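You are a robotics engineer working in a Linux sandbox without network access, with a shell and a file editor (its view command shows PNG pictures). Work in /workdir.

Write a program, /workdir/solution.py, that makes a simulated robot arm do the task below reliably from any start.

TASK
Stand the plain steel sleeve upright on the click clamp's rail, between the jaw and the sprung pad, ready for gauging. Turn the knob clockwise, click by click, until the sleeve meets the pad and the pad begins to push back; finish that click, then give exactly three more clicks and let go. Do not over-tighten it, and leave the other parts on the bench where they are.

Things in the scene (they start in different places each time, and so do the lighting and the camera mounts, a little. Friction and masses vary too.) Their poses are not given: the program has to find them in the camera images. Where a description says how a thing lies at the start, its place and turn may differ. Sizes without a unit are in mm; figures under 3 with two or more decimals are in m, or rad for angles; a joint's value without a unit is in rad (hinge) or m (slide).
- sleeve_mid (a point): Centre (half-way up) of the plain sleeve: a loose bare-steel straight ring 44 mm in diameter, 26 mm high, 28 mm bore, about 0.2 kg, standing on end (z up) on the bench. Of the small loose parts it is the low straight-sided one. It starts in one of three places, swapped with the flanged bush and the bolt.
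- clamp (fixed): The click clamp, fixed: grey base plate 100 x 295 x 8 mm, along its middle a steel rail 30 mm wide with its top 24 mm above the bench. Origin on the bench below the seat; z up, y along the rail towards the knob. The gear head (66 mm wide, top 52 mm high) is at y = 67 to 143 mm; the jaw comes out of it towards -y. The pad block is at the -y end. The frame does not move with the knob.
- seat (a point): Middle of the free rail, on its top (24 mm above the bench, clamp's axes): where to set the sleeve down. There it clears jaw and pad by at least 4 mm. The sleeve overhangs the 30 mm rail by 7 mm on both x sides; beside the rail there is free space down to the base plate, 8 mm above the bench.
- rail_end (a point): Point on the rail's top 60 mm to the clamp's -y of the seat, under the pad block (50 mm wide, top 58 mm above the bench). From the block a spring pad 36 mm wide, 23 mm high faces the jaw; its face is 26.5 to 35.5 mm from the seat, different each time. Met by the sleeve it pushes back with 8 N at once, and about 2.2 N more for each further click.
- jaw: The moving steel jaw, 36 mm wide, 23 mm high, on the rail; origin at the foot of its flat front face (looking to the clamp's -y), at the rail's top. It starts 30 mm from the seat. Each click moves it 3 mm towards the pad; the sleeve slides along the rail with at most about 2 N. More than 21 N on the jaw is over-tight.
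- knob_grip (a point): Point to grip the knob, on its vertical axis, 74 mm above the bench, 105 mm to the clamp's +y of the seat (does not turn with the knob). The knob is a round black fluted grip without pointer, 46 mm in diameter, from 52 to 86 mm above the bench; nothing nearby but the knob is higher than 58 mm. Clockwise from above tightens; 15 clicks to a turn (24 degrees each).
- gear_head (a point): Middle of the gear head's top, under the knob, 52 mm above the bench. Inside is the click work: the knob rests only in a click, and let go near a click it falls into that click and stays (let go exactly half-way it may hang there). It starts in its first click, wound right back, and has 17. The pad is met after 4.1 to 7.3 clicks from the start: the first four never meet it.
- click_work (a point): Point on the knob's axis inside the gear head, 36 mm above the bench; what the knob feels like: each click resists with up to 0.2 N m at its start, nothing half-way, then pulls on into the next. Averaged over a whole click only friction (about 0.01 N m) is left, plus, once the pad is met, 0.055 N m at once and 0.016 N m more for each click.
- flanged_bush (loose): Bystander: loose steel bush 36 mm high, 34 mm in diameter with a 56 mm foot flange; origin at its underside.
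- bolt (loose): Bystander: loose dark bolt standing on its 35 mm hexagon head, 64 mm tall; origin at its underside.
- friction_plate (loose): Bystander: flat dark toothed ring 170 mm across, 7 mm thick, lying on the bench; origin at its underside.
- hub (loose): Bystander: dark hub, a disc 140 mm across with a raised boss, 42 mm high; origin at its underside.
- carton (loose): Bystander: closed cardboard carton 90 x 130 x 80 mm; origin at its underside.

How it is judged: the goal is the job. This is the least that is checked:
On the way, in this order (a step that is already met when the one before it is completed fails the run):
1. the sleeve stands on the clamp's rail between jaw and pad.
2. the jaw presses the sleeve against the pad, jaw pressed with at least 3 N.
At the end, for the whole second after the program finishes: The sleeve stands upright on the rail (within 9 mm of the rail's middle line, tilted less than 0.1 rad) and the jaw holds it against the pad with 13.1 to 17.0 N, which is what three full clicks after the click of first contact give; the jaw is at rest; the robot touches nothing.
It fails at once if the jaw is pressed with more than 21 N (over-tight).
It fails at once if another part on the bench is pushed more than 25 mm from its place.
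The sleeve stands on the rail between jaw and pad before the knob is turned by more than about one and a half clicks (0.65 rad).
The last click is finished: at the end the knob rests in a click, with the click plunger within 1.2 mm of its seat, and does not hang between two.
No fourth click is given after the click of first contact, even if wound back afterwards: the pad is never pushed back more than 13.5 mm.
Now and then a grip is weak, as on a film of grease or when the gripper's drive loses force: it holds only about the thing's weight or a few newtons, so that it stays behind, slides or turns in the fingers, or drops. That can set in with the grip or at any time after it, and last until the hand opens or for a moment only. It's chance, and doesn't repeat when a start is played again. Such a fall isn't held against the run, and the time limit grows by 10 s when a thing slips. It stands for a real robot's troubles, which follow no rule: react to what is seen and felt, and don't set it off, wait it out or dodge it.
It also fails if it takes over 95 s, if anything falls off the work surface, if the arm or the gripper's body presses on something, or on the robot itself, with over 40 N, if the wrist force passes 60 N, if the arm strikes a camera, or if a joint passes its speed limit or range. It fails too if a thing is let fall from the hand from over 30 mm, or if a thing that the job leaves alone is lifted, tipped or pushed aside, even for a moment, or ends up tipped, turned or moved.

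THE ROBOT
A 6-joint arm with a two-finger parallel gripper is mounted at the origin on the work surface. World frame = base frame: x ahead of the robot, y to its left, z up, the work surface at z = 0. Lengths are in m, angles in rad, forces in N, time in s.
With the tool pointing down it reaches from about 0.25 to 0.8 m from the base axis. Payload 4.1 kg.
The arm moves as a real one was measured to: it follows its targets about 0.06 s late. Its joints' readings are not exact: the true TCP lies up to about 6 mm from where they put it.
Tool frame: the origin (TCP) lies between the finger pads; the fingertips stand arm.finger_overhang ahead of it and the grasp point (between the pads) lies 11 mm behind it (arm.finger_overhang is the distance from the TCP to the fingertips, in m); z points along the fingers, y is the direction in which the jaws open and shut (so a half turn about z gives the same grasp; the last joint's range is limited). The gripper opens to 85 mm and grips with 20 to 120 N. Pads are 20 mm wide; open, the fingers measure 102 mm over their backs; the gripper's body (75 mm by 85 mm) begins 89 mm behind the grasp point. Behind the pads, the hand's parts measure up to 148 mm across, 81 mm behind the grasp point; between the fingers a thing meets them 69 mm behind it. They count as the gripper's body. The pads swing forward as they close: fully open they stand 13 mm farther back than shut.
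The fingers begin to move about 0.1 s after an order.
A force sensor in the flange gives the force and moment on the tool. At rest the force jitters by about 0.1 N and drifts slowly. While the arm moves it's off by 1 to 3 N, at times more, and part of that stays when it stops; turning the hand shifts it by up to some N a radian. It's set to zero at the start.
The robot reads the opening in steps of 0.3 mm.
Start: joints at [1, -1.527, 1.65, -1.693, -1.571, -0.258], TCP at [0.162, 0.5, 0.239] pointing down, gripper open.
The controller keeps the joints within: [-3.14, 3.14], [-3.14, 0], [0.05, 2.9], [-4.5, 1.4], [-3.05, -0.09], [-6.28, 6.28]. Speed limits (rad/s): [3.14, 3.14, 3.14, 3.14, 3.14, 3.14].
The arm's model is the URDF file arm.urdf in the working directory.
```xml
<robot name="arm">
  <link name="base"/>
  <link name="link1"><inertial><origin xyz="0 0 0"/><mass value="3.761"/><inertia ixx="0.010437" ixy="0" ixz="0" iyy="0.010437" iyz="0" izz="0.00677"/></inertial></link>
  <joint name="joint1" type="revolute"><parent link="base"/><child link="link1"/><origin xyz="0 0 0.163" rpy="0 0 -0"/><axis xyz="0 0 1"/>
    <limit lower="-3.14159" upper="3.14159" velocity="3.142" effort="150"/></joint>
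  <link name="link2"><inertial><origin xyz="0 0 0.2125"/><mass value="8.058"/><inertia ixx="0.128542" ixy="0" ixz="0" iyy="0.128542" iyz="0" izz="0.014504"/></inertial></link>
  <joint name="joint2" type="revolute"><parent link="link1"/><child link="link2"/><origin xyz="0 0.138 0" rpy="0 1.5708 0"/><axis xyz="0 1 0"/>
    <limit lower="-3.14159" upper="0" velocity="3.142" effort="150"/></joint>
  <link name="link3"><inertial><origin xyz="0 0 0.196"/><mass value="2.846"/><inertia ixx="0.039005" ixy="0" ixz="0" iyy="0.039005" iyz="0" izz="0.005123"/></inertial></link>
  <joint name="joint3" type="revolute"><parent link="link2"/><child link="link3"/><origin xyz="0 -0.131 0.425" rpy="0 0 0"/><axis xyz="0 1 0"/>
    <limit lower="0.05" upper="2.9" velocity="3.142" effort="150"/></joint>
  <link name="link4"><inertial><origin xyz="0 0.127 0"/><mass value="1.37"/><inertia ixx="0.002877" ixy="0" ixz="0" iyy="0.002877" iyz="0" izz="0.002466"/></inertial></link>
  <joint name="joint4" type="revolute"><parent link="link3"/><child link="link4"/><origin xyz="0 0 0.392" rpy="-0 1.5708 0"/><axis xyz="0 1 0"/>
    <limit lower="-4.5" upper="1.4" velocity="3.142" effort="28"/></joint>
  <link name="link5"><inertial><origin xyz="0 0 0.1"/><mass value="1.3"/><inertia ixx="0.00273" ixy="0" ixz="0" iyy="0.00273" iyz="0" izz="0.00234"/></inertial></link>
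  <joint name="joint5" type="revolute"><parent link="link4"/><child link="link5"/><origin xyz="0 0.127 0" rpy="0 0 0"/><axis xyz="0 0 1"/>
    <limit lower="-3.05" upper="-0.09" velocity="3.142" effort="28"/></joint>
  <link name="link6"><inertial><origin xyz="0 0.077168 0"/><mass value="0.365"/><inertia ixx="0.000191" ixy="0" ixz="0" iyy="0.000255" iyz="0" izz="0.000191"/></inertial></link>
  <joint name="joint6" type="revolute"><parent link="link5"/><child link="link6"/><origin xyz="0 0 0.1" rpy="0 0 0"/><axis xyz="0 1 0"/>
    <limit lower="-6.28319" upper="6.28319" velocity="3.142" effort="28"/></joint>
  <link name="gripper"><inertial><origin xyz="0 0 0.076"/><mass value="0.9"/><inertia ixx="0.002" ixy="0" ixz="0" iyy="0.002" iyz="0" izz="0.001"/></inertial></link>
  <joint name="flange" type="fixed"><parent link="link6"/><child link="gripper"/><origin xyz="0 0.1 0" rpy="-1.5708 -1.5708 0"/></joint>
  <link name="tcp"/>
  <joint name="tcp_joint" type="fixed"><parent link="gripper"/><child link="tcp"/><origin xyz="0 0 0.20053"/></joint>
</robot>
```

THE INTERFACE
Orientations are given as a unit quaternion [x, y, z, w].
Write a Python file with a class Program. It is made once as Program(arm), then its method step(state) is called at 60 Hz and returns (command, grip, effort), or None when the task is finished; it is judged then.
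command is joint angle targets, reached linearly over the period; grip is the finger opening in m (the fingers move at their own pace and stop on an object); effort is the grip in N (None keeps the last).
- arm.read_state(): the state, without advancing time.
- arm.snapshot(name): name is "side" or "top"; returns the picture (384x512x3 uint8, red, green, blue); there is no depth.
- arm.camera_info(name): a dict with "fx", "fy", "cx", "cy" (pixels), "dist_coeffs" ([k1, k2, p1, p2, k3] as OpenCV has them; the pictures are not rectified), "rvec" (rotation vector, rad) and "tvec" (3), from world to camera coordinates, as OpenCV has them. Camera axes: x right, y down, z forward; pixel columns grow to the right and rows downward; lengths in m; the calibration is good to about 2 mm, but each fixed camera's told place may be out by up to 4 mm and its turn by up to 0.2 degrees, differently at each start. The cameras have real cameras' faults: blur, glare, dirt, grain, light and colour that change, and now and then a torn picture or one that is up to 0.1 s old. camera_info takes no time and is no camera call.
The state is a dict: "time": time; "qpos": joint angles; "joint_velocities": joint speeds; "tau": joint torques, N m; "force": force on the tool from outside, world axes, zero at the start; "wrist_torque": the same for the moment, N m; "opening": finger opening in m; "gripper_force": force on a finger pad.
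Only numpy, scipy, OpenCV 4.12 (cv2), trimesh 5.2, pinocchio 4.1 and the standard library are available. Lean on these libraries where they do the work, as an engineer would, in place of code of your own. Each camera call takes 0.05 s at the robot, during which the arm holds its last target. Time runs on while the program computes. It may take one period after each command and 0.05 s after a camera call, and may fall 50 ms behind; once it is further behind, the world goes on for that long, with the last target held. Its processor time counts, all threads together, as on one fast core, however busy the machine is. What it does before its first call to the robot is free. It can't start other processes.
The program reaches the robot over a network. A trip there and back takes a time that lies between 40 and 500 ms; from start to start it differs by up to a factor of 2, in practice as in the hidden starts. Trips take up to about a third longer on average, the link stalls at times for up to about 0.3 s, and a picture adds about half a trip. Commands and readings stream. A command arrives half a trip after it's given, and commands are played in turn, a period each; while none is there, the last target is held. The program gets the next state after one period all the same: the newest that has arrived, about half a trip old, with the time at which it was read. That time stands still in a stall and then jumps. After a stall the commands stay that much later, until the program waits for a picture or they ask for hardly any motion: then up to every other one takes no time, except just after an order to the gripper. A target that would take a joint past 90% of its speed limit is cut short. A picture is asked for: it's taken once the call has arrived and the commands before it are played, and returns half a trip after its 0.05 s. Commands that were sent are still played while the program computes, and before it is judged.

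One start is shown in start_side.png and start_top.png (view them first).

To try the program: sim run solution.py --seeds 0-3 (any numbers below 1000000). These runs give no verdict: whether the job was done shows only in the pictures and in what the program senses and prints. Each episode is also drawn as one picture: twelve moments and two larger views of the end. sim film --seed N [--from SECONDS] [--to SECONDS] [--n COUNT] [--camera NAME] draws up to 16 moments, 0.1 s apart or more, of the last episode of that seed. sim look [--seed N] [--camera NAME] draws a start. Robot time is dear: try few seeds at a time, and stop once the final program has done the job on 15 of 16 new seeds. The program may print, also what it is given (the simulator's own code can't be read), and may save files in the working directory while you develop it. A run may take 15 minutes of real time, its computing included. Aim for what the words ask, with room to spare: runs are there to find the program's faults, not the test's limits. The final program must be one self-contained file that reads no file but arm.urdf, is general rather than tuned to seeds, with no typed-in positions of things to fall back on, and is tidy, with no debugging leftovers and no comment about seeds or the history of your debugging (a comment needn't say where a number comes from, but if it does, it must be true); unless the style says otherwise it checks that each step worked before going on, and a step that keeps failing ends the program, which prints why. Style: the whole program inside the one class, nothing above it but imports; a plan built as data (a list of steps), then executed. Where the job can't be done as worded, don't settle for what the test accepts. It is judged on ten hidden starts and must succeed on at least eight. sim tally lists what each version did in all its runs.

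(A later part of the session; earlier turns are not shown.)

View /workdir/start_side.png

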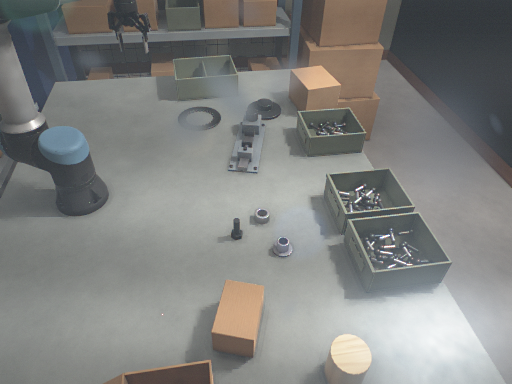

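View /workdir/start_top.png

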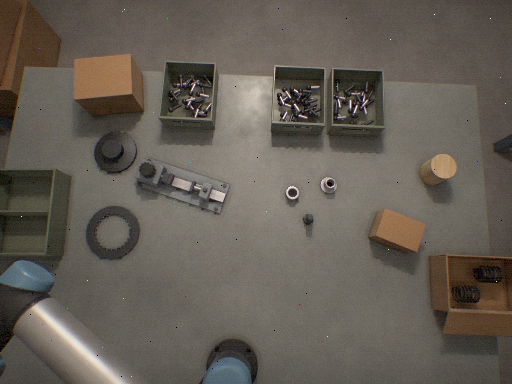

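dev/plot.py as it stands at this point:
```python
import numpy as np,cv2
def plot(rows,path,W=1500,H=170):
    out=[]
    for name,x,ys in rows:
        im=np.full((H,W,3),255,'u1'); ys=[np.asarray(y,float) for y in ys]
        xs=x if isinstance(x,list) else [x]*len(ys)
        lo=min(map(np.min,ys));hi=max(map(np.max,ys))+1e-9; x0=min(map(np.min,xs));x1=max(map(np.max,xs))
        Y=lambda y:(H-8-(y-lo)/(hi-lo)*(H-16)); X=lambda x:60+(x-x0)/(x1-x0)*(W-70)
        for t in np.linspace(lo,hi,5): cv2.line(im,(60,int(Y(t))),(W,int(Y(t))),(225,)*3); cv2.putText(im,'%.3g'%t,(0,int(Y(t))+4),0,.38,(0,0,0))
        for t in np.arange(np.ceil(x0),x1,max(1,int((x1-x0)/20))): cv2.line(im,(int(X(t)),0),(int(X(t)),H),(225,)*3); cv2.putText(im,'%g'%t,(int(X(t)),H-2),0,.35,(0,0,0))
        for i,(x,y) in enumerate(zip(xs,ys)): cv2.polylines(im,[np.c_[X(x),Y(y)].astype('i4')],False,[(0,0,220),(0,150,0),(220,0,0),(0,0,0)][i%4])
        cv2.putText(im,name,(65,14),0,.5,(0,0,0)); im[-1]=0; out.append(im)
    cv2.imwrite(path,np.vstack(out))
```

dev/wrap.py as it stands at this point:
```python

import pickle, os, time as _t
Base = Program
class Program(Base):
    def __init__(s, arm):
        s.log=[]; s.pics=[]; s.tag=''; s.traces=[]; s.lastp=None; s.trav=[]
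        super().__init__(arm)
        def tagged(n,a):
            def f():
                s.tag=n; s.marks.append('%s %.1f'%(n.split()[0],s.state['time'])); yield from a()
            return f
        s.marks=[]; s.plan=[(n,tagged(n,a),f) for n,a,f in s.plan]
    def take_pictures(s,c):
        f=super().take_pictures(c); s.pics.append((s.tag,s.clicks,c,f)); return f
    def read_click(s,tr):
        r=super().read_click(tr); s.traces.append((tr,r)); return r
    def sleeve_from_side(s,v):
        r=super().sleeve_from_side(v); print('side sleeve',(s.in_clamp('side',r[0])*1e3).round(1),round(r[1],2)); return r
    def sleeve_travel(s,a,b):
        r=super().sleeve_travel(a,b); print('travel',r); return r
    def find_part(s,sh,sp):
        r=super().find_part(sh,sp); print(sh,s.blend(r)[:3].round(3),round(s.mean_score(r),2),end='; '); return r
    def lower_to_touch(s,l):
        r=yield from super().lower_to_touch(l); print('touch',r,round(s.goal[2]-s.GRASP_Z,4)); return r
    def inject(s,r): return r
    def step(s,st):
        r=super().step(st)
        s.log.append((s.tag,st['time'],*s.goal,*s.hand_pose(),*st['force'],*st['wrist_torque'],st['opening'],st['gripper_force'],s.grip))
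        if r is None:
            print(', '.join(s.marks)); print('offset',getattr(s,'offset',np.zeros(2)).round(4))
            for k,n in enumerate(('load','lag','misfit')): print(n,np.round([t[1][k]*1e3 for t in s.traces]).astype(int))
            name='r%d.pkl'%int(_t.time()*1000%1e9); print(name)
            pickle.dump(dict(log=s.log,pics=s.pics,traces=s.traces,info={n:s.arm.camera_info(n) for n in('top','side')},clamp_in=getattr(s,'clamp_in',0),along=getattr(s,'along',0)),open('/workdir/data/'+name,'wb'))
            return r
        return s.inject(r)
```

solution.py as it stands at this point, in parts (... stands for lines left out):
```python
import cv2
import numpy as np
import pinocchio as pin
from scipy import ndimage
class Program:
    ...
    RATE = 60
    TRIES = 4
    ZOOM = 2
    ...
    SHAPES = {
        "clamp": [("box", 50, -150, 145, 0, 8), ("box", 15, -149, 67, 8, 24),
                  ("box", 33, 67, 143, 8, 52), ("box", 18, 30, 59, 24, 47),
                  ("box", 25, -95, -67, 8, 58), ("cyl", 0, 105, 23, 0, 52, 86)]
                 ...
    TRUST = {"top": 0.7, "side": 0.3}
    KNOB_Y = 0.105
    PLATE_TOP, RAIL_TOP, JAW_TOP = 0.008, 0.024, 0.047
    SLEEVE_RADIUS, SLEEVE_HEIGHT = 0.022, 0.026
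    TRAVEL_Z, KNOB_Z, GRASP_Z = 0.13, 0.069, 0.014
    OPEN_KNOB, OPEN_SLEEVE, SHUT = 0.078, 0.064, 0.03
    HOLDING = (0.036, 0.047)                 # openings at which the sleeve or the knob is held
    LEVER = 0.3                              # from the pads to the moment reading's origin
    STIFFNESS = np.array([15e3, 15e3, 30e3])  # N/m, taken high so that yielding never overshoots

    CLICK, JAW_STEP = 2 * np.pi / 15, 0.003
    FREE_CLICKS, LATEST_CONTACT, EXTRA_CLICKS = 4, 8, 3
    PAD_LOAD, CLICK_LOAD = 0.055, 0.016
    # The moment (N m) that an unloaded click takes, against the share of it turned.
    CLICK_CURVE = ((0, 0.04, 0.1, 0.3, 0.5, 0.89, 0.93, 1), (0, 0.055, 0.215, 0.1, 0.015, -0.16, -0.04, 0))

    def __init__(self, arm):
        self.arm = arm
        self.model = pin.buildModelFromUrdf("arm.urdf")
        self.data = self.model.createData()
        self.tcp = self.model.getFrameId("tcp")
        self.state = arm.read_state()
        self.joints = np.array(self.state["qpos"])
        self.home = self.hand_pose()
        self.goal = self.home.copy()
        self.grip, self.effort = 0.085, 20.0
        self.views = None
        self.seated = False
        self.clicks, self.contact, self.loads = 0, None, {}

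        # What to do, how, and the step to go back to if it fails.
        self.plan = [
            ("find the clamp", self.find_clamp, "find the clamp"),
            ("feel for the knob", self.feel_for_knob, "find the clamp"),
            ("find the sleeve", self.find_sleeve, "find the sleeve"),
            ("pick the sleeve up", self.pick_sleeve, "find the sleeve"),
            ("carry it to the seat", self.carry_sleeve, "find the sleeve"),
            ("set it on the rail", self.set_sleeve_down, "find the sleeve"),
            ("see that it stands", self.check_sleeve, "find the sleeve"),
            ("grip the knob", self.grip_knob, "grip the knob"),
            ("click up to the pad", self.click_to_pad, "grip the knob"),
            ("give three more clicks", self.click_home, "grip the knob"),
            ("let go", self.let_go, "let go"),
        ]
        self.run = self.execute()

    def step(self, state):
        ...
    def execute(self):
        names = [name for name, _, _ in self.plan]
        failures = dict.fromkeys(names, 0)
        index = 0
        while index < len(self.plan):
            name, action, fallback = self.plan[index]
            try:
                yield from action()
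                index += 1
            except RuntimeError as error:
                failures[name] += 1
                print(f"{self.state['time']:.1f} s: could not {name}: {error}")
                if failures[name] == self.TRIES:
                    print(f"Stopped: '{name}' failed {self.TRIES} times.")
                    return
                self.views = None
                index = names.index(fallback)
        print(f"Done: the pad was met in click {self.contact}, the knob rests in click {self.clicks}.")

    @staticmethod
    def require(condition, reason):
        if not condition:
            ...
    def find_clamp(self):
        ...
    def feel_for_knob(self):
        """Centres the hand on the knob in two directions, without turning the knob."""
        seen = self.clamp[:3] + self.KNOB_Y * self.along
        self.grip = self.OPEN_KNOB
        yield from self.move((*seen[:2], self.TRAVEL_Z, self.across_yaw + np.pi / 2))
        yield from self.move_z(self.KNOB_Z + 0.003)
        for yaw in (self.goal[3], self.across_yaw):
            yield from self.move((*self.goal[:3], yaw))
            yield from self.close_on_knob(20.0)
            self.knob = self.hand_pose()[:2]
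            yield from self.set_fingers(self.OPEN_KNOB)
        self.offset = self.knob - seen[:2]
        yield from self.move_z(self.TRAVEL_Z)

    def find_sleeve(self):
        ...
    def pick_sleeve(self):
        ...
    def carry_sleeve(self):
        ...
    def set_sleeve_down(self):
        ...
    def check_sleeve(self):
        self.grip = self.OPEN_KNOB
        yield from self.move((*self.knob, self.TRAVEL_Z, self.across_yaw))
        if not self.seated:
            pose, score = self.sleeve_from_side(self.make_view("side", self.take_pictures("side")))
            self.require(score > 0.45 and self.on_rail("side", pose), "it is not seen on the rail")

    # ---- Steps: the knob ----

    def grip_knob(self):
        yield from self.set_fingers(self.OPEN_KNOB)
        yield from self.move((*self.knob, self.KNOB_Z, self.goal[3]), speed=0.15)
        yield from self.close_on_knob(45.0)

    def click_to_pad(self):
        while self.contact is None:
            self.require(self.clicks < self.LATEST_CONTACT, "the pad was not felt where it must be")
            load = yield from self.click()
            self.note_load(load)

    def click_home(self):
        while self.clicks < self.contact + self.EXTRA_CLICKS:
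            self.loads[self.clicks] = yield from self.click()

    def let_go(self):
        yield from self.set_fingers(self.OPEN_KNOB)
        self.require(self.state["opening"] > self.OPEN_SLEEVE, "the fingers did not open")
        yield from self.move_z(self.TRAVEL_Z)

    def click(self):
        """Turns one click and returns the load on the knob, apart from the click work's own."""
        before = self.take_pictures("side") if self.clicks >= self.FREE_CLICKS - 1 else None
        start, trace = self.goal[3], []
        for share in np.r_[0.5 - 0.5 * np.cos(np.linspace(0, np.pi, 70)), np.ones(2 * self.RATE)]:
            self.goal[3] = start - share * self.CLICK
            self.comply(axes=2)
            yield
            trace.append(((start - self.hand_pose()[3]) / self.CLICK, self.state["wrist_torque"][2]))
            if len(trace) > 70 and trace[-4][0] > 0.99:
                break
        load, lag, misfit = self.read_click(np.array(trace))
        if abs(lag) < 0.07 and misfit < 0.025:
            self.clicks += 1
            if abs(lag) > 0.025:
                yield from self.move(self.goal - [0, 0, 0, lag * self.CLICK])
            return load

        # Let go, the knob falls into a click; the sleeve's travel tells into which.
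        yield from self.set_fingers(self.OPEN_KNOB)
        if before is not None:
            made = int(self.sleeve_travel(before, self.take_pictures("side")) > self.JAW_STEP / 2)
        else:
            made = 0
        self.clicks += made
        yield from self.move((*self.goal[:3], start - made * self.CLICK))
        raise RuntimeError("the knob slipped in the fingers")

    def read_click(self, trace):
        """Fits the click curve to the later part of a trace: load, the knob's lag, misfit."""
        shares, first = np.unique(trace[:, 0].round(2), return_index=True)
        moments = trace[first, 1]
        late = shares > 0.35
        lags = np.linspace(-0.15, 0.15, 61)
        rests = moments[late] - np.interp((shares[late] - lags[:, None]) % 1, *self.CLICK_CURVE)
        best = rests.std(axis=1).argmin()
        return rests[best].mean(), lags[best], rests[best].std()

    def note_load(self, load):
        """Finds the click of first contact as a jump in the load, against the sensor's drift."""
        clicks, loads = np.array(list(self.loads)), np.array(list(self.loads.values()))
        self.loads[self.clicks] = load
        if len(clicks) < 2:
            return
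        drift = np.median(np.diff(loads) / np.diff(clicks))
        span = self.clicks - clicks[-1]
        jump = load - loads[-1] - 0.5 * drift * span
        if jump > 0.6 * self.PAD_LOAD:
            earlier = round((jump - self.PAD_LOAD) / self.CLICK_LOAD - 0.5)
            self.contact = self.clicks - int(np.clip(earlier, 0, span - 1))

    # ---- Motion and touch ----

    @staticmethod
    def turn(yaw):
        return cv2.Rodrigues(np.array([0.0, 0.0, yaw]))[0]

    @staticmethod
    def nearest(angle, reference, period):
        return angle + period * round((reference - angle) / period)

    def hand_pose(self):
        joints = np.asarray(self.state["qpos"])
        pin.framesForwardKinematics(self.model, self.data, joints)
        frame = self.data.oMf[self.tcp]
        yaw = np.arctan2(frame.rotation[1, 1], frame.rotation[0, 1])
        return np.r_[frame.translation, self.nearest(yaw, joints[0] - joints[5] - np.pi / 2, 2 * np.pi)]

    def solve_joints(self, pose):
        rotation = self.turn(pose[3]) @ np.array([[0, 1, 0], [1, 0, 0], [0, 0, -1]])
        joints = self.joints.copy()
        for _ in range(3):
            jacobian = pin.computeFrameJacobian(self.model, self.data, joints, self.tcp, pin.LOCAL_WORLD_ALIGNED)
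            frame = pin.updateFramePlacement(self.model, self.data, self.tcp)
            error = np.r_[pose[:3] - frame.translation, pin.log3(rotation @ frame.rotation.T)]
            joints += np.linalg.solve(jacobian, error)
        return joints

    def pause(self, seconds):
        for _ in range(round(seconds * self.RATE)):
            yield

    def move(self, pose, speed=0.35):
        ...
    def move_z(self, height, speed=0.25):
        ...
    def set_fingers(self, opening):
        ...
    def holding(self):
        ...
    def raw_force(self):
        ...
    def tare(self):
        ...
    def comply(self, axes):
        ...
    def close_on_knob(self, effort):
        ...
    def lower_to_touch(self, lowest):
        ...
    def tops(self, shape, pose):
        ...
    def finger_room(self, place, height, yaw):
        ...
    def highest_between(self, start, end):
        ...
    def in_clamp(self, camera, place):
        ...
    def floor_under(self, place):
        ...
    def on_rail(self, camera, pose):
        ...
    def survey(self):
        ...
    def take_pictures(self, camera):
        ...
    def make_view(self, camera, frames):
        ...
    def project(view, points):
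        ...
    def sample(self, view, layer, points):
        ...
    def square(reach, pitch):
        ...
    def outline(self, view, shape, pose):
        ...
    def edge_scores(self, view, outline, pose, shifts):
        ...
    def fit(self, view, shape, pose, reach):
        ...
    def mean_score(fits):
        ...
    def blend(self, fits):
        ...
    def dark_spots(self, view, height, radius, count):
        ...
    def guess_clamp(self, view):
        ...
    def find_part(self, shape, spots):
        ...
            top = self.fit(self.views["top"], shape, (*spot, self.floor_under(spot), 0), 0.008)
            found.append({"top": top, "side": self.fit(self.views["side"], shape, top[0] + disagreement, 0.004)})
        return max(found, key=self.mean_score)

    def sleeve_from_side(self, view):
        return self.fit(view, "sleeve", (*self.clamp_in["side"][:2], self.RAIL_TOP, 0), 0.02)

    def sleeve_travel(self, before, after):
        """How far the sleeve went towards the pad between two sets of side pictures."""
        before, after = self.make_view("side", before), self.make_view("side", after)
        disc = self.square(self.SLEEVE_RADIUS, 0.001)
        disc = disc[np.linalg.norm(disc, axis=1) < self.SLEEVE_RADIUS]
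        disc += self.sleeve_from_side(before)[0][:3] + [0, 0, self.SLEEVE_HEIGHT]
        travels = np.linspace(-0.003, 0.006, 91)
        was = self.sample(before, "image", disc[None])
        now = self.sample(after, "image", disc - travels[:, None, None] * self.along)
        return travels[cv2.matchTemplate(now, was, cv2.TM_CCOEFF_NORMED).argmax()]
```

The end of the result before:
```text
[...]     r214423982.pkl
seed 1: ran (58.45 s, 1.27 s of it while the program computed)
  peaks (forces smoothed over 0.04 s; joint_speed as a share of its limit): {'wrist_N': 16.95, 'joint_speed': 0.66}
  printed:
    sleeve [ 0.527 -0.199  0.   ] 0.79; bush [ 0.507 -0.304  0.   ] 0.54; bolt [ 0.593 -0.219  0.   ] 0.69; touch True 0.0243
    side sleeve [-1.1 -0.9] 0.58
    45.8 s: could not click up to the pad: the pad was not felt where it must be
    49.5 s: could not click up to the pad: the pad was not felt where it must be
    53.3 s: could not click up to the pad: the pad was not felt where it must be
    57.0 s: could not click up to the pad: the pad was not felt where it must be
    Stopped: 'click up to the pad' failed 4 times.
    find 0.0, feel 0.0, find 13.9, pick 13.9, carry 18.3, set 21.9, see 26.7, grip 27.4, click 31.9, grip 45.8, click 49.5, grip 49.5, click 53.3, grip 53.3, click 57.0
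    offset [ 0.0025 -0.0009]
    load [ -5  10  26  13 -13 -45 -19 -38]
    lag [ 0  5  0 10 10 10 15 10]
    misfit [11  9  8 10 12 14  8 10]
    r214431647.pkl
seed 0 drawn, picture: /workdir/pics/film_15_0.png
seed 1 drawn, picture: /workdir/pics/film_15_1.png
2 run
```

```bash
cd /workdir; cat > dev/p3.py <<'E'
import pickle,sys,numpy as np; from plot import plot
rows=[]
for f in sys.argv[1:]:
    d=pickle.load(open('/workdir/data/'+f,'rb')); log=d['log']; tag=np.array([l[0] for l in log]); A=np.array([l[1:] for l in log])
    m=np.array([t[:4] in('clic','give','let ') for t in tag]); B=A[m]; ph=(B[0,4]-B[:,8])/(2*np.pi/15)
    rows+=[('Mz '+f,ph,[B[:,14]]),('F',ph,B[:,9:12].T),('Mxy',ph,B[:,12:14].T),('Mz all',A[:,0],[A[:,14]]),('yaw',A[:,0],[A[:,8]])]
plot(rows,'/workdir/pics/a.png',H=150)
E
python3 dev/p3.py r214423982.pkl r214431647.pkl
```

View /workdir/pics/a.png

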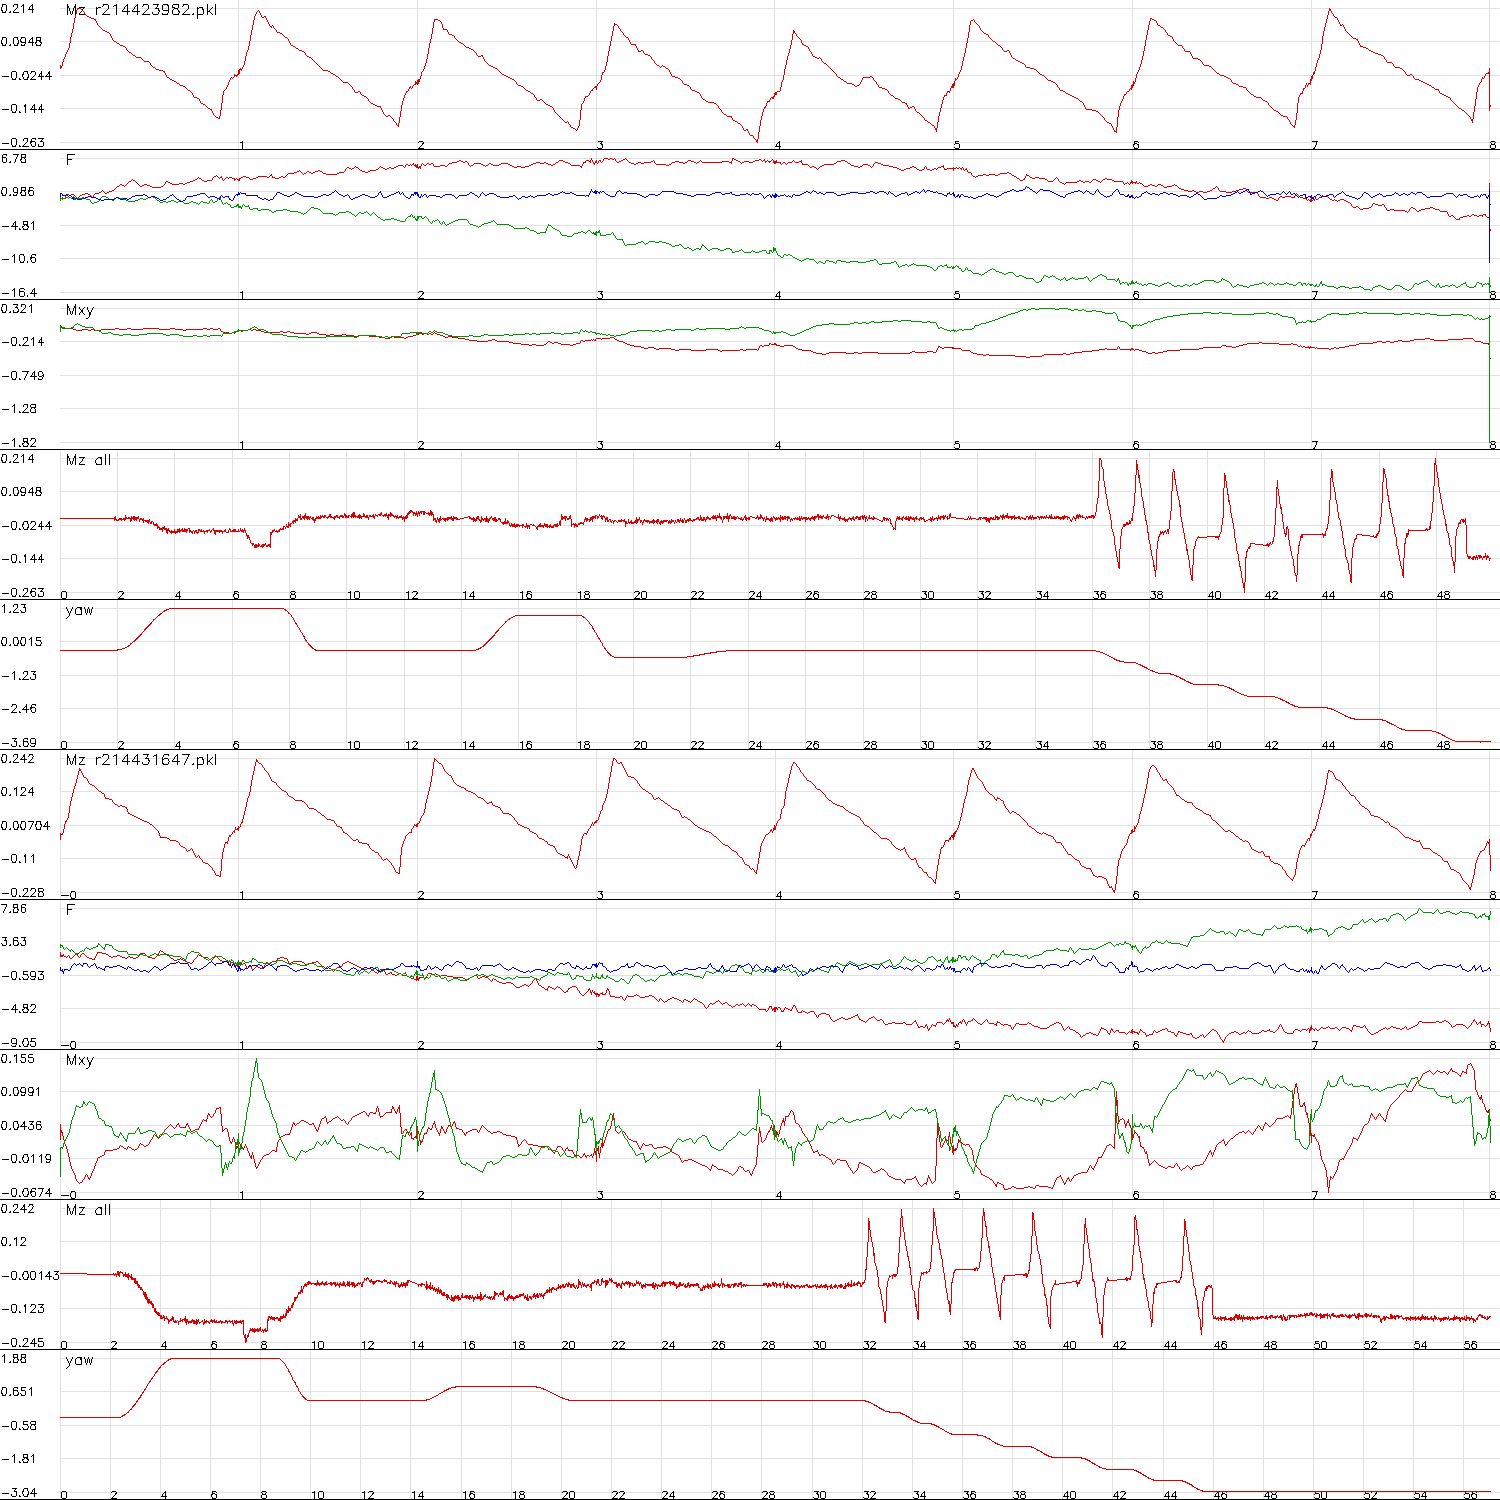

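```bash
cd /workdir; cat > dev/p4.py <<'E'
import pickle,sys,numpy as np; from plot import plot
rows=[]
for f in sys.argv[1:]:
    d=pickle.load(open('/workdir/data/'+f,'rb')); log=d['log']; tag=np.array([l[0] for l in log]); A=np.array([l[1:] for l in log])
    v=np.gradient(A[:,8]); free=A[:,16]<.3
    ms=[free&(v>.002),free&(v<-.002)]
    rows+=[('Mz v yaw '+f,[A[m,8]*10 for m in ms],[A[m,14] for m in ms])]
plot(rows,'/workdir/pics/a.png',H=350)
E
python3 dev/p4.py r214423982.pkl r214431647.pkl
cat > dev/t4.py <<'E'
import pickle,sys,numpy as np; sys.path.insert(0,'/workdir')
from solution import Program
for f in sys.argv[1:]:
    d=pickle.load(open('/workdir/data/'+f,'rb')); p=Program.__new__(Program)
    p.arm=type('A',(),{'camera_info':staticmethod(lambda n:d['info'][n])}); p.clamp_in=d['clamp_in']; p.along=d['along']
    P=[x for x in d['pics'] if x[0][:4] in('clic','give')]
    print(f,[round(float(p.sleeve_travel(a[3],b[3]))*1e3,1) for a,b in zip(P,P[1:])],[(round(float(p.in_clamp('side',r[0])[1])*1e3,1),round(r[1],2)) for r in [p.sleeve_from_side(p.make_view('side',a[3])) for a in P]], 'empty',round(p.sleeve_from_side(p.make_view('side',d['pics'][1][3]))[1],2))
E
python3 dev/t4.py r214423982.pkl r214431647.pkl
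```

View /workdir/pics/a.png

```text
r214423982.pkl [2.9, 2.8, 2.8, 2.9] [(-1.2, 0.58), (-5.2, 0.61), (-7.6, 0.68), (-10.7, 0.75), (-12.7, 0.72)] empty 0.25
r214431647.pkl [3.3, 2.4, 3.2, 2.8] [(-2.5, 0.59), (-5.5, 0.59), (-8.7, 0.57), (-11.9, 0.61), (-14.6, 0.53)] empty 0.23
```

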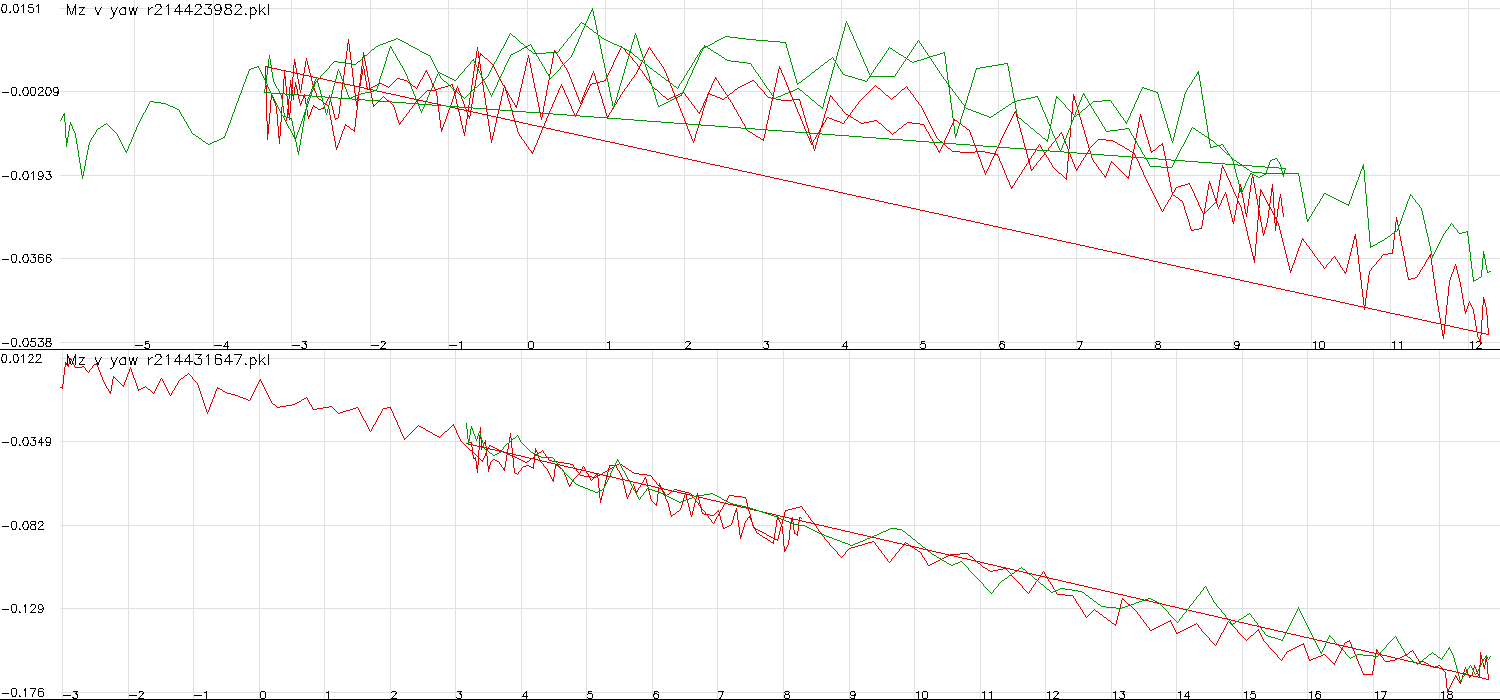

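```bash
cd /workdir; python3 - <<'E'
s=open('solution.py').read()
a=s.index('    # ---- Steps: the knob'); b=s.index('    # ---- Motion and touch')
s=s[:a]+'''    # ---- Steps: the knob ----

    def wind_up(self):
        """Turns the empty hand back through all that it may turn, learning the moment's offset."""
        readings = []
        for _ in self.move(self.goal + [0, 0, 0, self.WIND_UP]):
            readings.append((self.hand_pose()[3], self.state["wrist_torque"][2]))
            yield
        yaws, moments = np.array(readings).T
        self.idle_moment = np.polynomial.Polynomial.fit(yaws, moments, 5)
        self.require(np.std(moments - self.idle_moment(yaws)) < 0.02, "the moment reading is unsteady")

    def grip_knob(self):
        yield from self.set_fingers(self.OPEN_KNOB)
        yield from self.move((*self.knob, self.KNOB_Z, self.goal[3]), speed=0.15)
        yield from self.close_on_knob(45.0)

    def click_to_pad(self):
        while self.contact is None:
            if self.clicks >= self.LATEST_CONTACT:
                raise TimeoutError("the pad was not felt in any click where it can be")
            yield from self.click()
            self.contact = self.find_contact()

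    def click_home(self):
        while self.clicks < self.contact + self.EXTRA_CLICKS:
            yield from self.click()
            if self.clicks == self.contact + 1:
                self.contact = self.find_contact() or self.contact

    def let_go(self):
        yield from self.set_fingers(self.OPEN_KNOB)
        self.require(self.state["opening"] > self.OPEN_SLEEVE, "the fingers did not open")
        yield from self.move_z(self.TRAVEL_Z)

    def click(self):
        """Turns the knob one click, counts it and keeps the load felt on the way."""
        before = self.take_pictures("side") if self.clicks >= self.FREE_CLICKS else None
        start, trace = self.goal[3], []
        for reach in (1.0, 1.12):            # a knob that lags behind needs a little more
            yield from self.turn_knob(start, reach, trace)
            lag, misfit, load = self.read_click(np.array(trace))
            complete = -0.12 < lag < reach - 0.94 and misfit < 0.04
            if complete:
                break
        if complete and (misfit < 0.018 or before is None or self.sleeve_moved(before)):
            self.loads[self.clicks] = load
            self.clicks += 1
            if abs(1 + lag - reach) > 0.03:
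                yield from self.turn_knob(start, 1 + lag, [])
            return

        # Let go, the knob falls into a click; the sleeve's travel tells into which.
        yield from self.set_fingers(self.OPEN_KNOB)
        made = int(before is not None and self.sleeve_moved(before))
        self.clicks += made
        yield from self.move((*self.goal[:3], start - made * self.CLICK))
        raise RuntimeError("the knob slipped in the fingers")

    def turn_knob(self, start, reach, trace):
        """Turns to so many clicks from the yaw given, adding (share turned, moment) to the trace."""
        first = (start - self.goal[3]) / self.CLICK
        periods = round((0.3 + 0.85 * abs(reach - first)) * self.RATE)
        arrived = 0
        for period in range(1, periods + 2 * self.RATE):
            eased = 0.5 - 0.5 * np.cos(np.pi * min(1, period / periods))
            self.goal[3] = start - (first + (reach - first) * eased) * self.CLICK
            self.comply(axes=2)
            yield
            yaw = self.hand_pose()[3]
            trace.append(((start - yaw) / self.CLICK, self.state["wrist_torque"][2] - self.idle_moment(yaw)))
            arrived += period >= periods and abs(trace[-1][0] - reach) < 0.012
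            if arrived > 5:
                break

    def read_click(self, trace):
        """Fits the click curve to a trace: the knob's lag, the misfit and the load over the click."""
        shares, first = np.unique(trace[:, 0].round(2), return_index=True)
        lags = np.linspace(-0.2, 0.25, 91)
        rests = trace[first, 1] - np.interp((shares - lags[:, None]) % 1, *self.CLICK_CURVE)
        misfits = rests[:, shares > 0.35].std(axis=1)
        best = misfits.argmin()
        return lags[best], misfits[best], np.interp(self.SHARES, shares - lags[best], rests[best])

    def find_contact(self):
        """The click in which the load steps up as the pad's does, or None if there is no such step."""
        if self.clicks <= self.FREE_CLICKS or len(self.loads) < 3:
            return None
        loads = np.array(list(self.loads.values()))
        loads = (loads - loads[:3].mean(axis=0))[2:].ravel()
        turned = np.add.outer(list(self.loads)[2:], self.SHARES).ravel()
        onsets = np.arange(self.FREE_CLICKS, self.clicks + 0.01, 0.02)
        beyond = turned - onsets[:, None]
        rests = loads - (beyond > 0) * (self.PAD_LOAD + self.CLICK_LOAD * beyond)
        onset = onsets[np.abs(rests - np.median(rests, axis=1, keepdims=True)).mean(axis=1).argmin()]
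        return int(np.ceil(onset)) if onset < self.clicks - 0.25 else None

'''+s[b:]
s=s.replace('''    FREE_CLICKS, LATEST_CONTACT, EXTRA_CLICKS = 4, 8, 3
''','''    FREE_CLICKS = 3                          # one fewer than there are, in case one goes uncounted
    LATEST_CONTACT, EXTRA_CLICKS = 8, 3
    WIND_UP = (LATEST_CONTACT + EXTRA_CLICKS + 0.3) * CLICK
    SHARES = np.linspace(0.01, 0.99, 50)
''')
s=s.replace('''        self.grip = self.OPEN_KNOB
        yield from self.move((*self.knob, self.TRAVEL_Z, self.across_yaw))
''','''        self.grip = self.OPEN_KNOB
        yield from self.move((*self.knob, self.TRAVEL_Z, np.arctan2(self.knob[1], self.knob[0]) - 1.1))
''')
s=s.replace('''            ("grip the knob", self''','''            ("wind the hand back", self.wind_up, "see that it stands"),
            ("grip the knob", self''')
s=s.replace('''                index = names.index(fallback)
''','''                index = names.index(fallback)
            except TimeoutError as error:
                print(f"Stopped: could not {name}: {error}")
                yield from self.let_go()
                return
''')
s=s.replace('''    def sleeve_travel(self, before, after):
        """How far the sleeve went towards the pad between two sets of side pictures."""
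''','''    def sleeve_moved(self, before):
        return self.sleeve_travel(before, self.take_pictures("side")) > self.JAW_STEP / 2

    def sleeve_travel(self, before, after):
        """How far the sleeve went towards the pad between two sets of side pictures."""
''')
s=s.replace("score > 0.45","score > 0.4")
open('solution.py','w').write(s)
s=open('dev/wrap.py').read()
s=s.replace("('load','lag','misfit')","('lag','misfit')").replace("print(n,np.round([t[1][k]*1e3 for t in s.traces]).astype(int))","print(n,np.round([t[1][k]*1e3 for t in s.traces]).astype(int),end=' ')\n            print('load',{k+1:int(v.mean()*1e3) for k,v in s.loads.items()})").replace("traces=s.traces,","traces=s.traces,loads=s.loads,")
open('dev/wrap.py','w').write(s)
E
cat > dev/p5.py <<'E'
import pickle,sys,glob,os,numpy as np; from plot import plot
rows=[]
for f in sorted(glob.glob('/workdir/data/r*.pkl'),key=os.path.getmtime)[-int(sys.argv[1]):]:
    d=pickle.load(open(f,'rb')); L=d['loads']
    if len(L)<3: continue
    a=np.array(list(L.values())); a=a-a[:3].mean(0)
    rows.append((f[-14:],np.add.outer(list(L),np.linspace(.01,.99,50)).ravel(),[a.ravel()]))
plot(rows,'/workdir/pics/a.png',H=170)
E
cat solution.py dev/wrap.py > dev/run.py; sim run dev/run.py --seeds 1-4; python3 dev/p5.py 4
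```

View /workdir/pics/a.png

```text
seed 1: ran (54.38 s, 1.27 s of it while the program computed)
  peaks (forces smoothed over 0.04 s; joint_speed as a share of its limit): {'wrist_N': 15.3, 'joint_speed': 0.69}
  printed:
    sleeve [ 0.527 -0.199  0.   ] 0.79; bush [ 0.507 -0.304  0.   ] 0.54; bolt [ 0.593 -0.219  0.   ] 0.69; touch True 0.0243
    side sleeve [-1.5 -0.8] 0.56
    Done: the pad was met in click 6, the knob rests in click 9.
    find 0.0, feel 0.0, find 14.1, pick 14.1, carry 18.5, set 22.1, see 26.9, wind 28.1, grip 32.3, click 36.0, give 47.9, let 51.9
    offset [ 0.0025 -0.0009]
    lag [ 5  5  5  5  5 -5  5  5  5] misfit [ 9 10  9 10  9 17  8  8  8] load {1: 7, 2: 10, 3: 12, 4: 17, 5: 19, 6: 24, 7: 90, 8: 109, 9: 128}
    r214632910.pkl
seed 2: ran (55.12 s, 1.08 s of it while the program computed)
  peaks (forces smoothed over 0.04 s; joint_speed as a share of its limit): {'wrist_N': 25.72, 'joint_speed': 0.69}
  printed:
    sleeve [ 0.567 -0.107  0.   ] 0.78; bush [ 0.552 -0.331  0.   ] 0.61; bolt [ 0.437 -0.169  0.   ] 0.63; touch True 0.0286
    side sleeve [0.5 1. ] 0.52
    Done: the pad was met in click 6, the knob rests in click 9.
    find 0.0, feel 0.0, find 14.4, pick 14.4, carry 21.5, set 24.6, see 28.8, wind 29.6, grip 33.8, click 37.9, give 47.4, let 52.7
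    offset [-0.0082  0.0004]
    lag [15 15 15 15 10  5 15 15 15] misfit [7 9 9 9 5 8 9 7 8] load {1: 0, 2: 5, 3: 12, 4: 18, 5: 15, 6: 81, 7: 103, 8: 123, 9: 145}
    r214637006.pkl
seed 3: ran (58.43 s, 1.3 s of it while the program computed)
  peaks (forces smoothed over 0.04 s; joint_speed as a share of its limit): {'wrist_N': 19.3, 'joint_speed': 0.69}
  printed:
    sleeve [ 0.5   -0.146  0.   ] 0.85; bush [ 0.474 -0.311  0.   ] 0.61; bolt [ 0.582 -0.177  0.   ] 0.58; touch True 0.0242
    side sleeve [1.7 1.9] 0.65
    Done: the pad was met in click 6, the knob rests in click 9.
    find 0.0, feel 0.0, find 15.6, pick 15.6, carry 22.8, set 26.3, see 31.2, wind 32.2, grip 36.4, click 40.1, give 52.0, let 56.0
    offset [-0.0039  0.0056]
    lag [10 10  5  0  5 -5 10 10 10] misfit [ 9  8  7  7  8 18  9 10 10] load {1: 4, 2: 6, 3: 12, 4: 15, 5: 16, 6: 20, 7: 84, 8: 102, 9: 123}
    r214643740.pkl
seed 4: ran (54.98 s, 1.2 s of it while the program computed)
  peaks (forces smoothed over 0.04 s; joint_speed as a share of its limit): {'wrist_N': 23.68, 'joint_speed': 0.69}
  printed:
    sleeve [ 0.507 -0.15   0.   ] 0.77; bush [ 0.45  -0.219  0.   ] 0.57; bolt [ 0.5   -0.337  0.   ] 0.62; touch True 0.0246
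    side sleeve [-0.4 -4.3] 0.4
    Done: the pad was met in click 7, the knob rests in click 10.
    find 0.0, feel 0.0, find 12.9, pick 12.9, carry 19.4, set 22.5, see 27.0, wind 27.8, grip 31.8, click 35.8, give 47.1, let 52.5
    offset [-0.002   0.0017]
    lag [10 10 10 10 10 10 10 15 15 15] misfit [ 7  8  7  8  8  8 10  7  9  6] load {1: 1, 2: 5, 3: 14, 4: 18, 5: 20, 6: 24, 7: 85, 8: 108, 9: 126, 10: 143}
    r214642293.pkl
seed 1 drawn, picture: /workdir/pics/film_19_1.png
seed 2 drawn, picture: /workdir/pics/film_19_2.png
seed 3 drawn, picture: /workdir/pics/film_19_3.png
seed 4 drawn, picture: /workdir/pics/film_19_4.png
4 run
```

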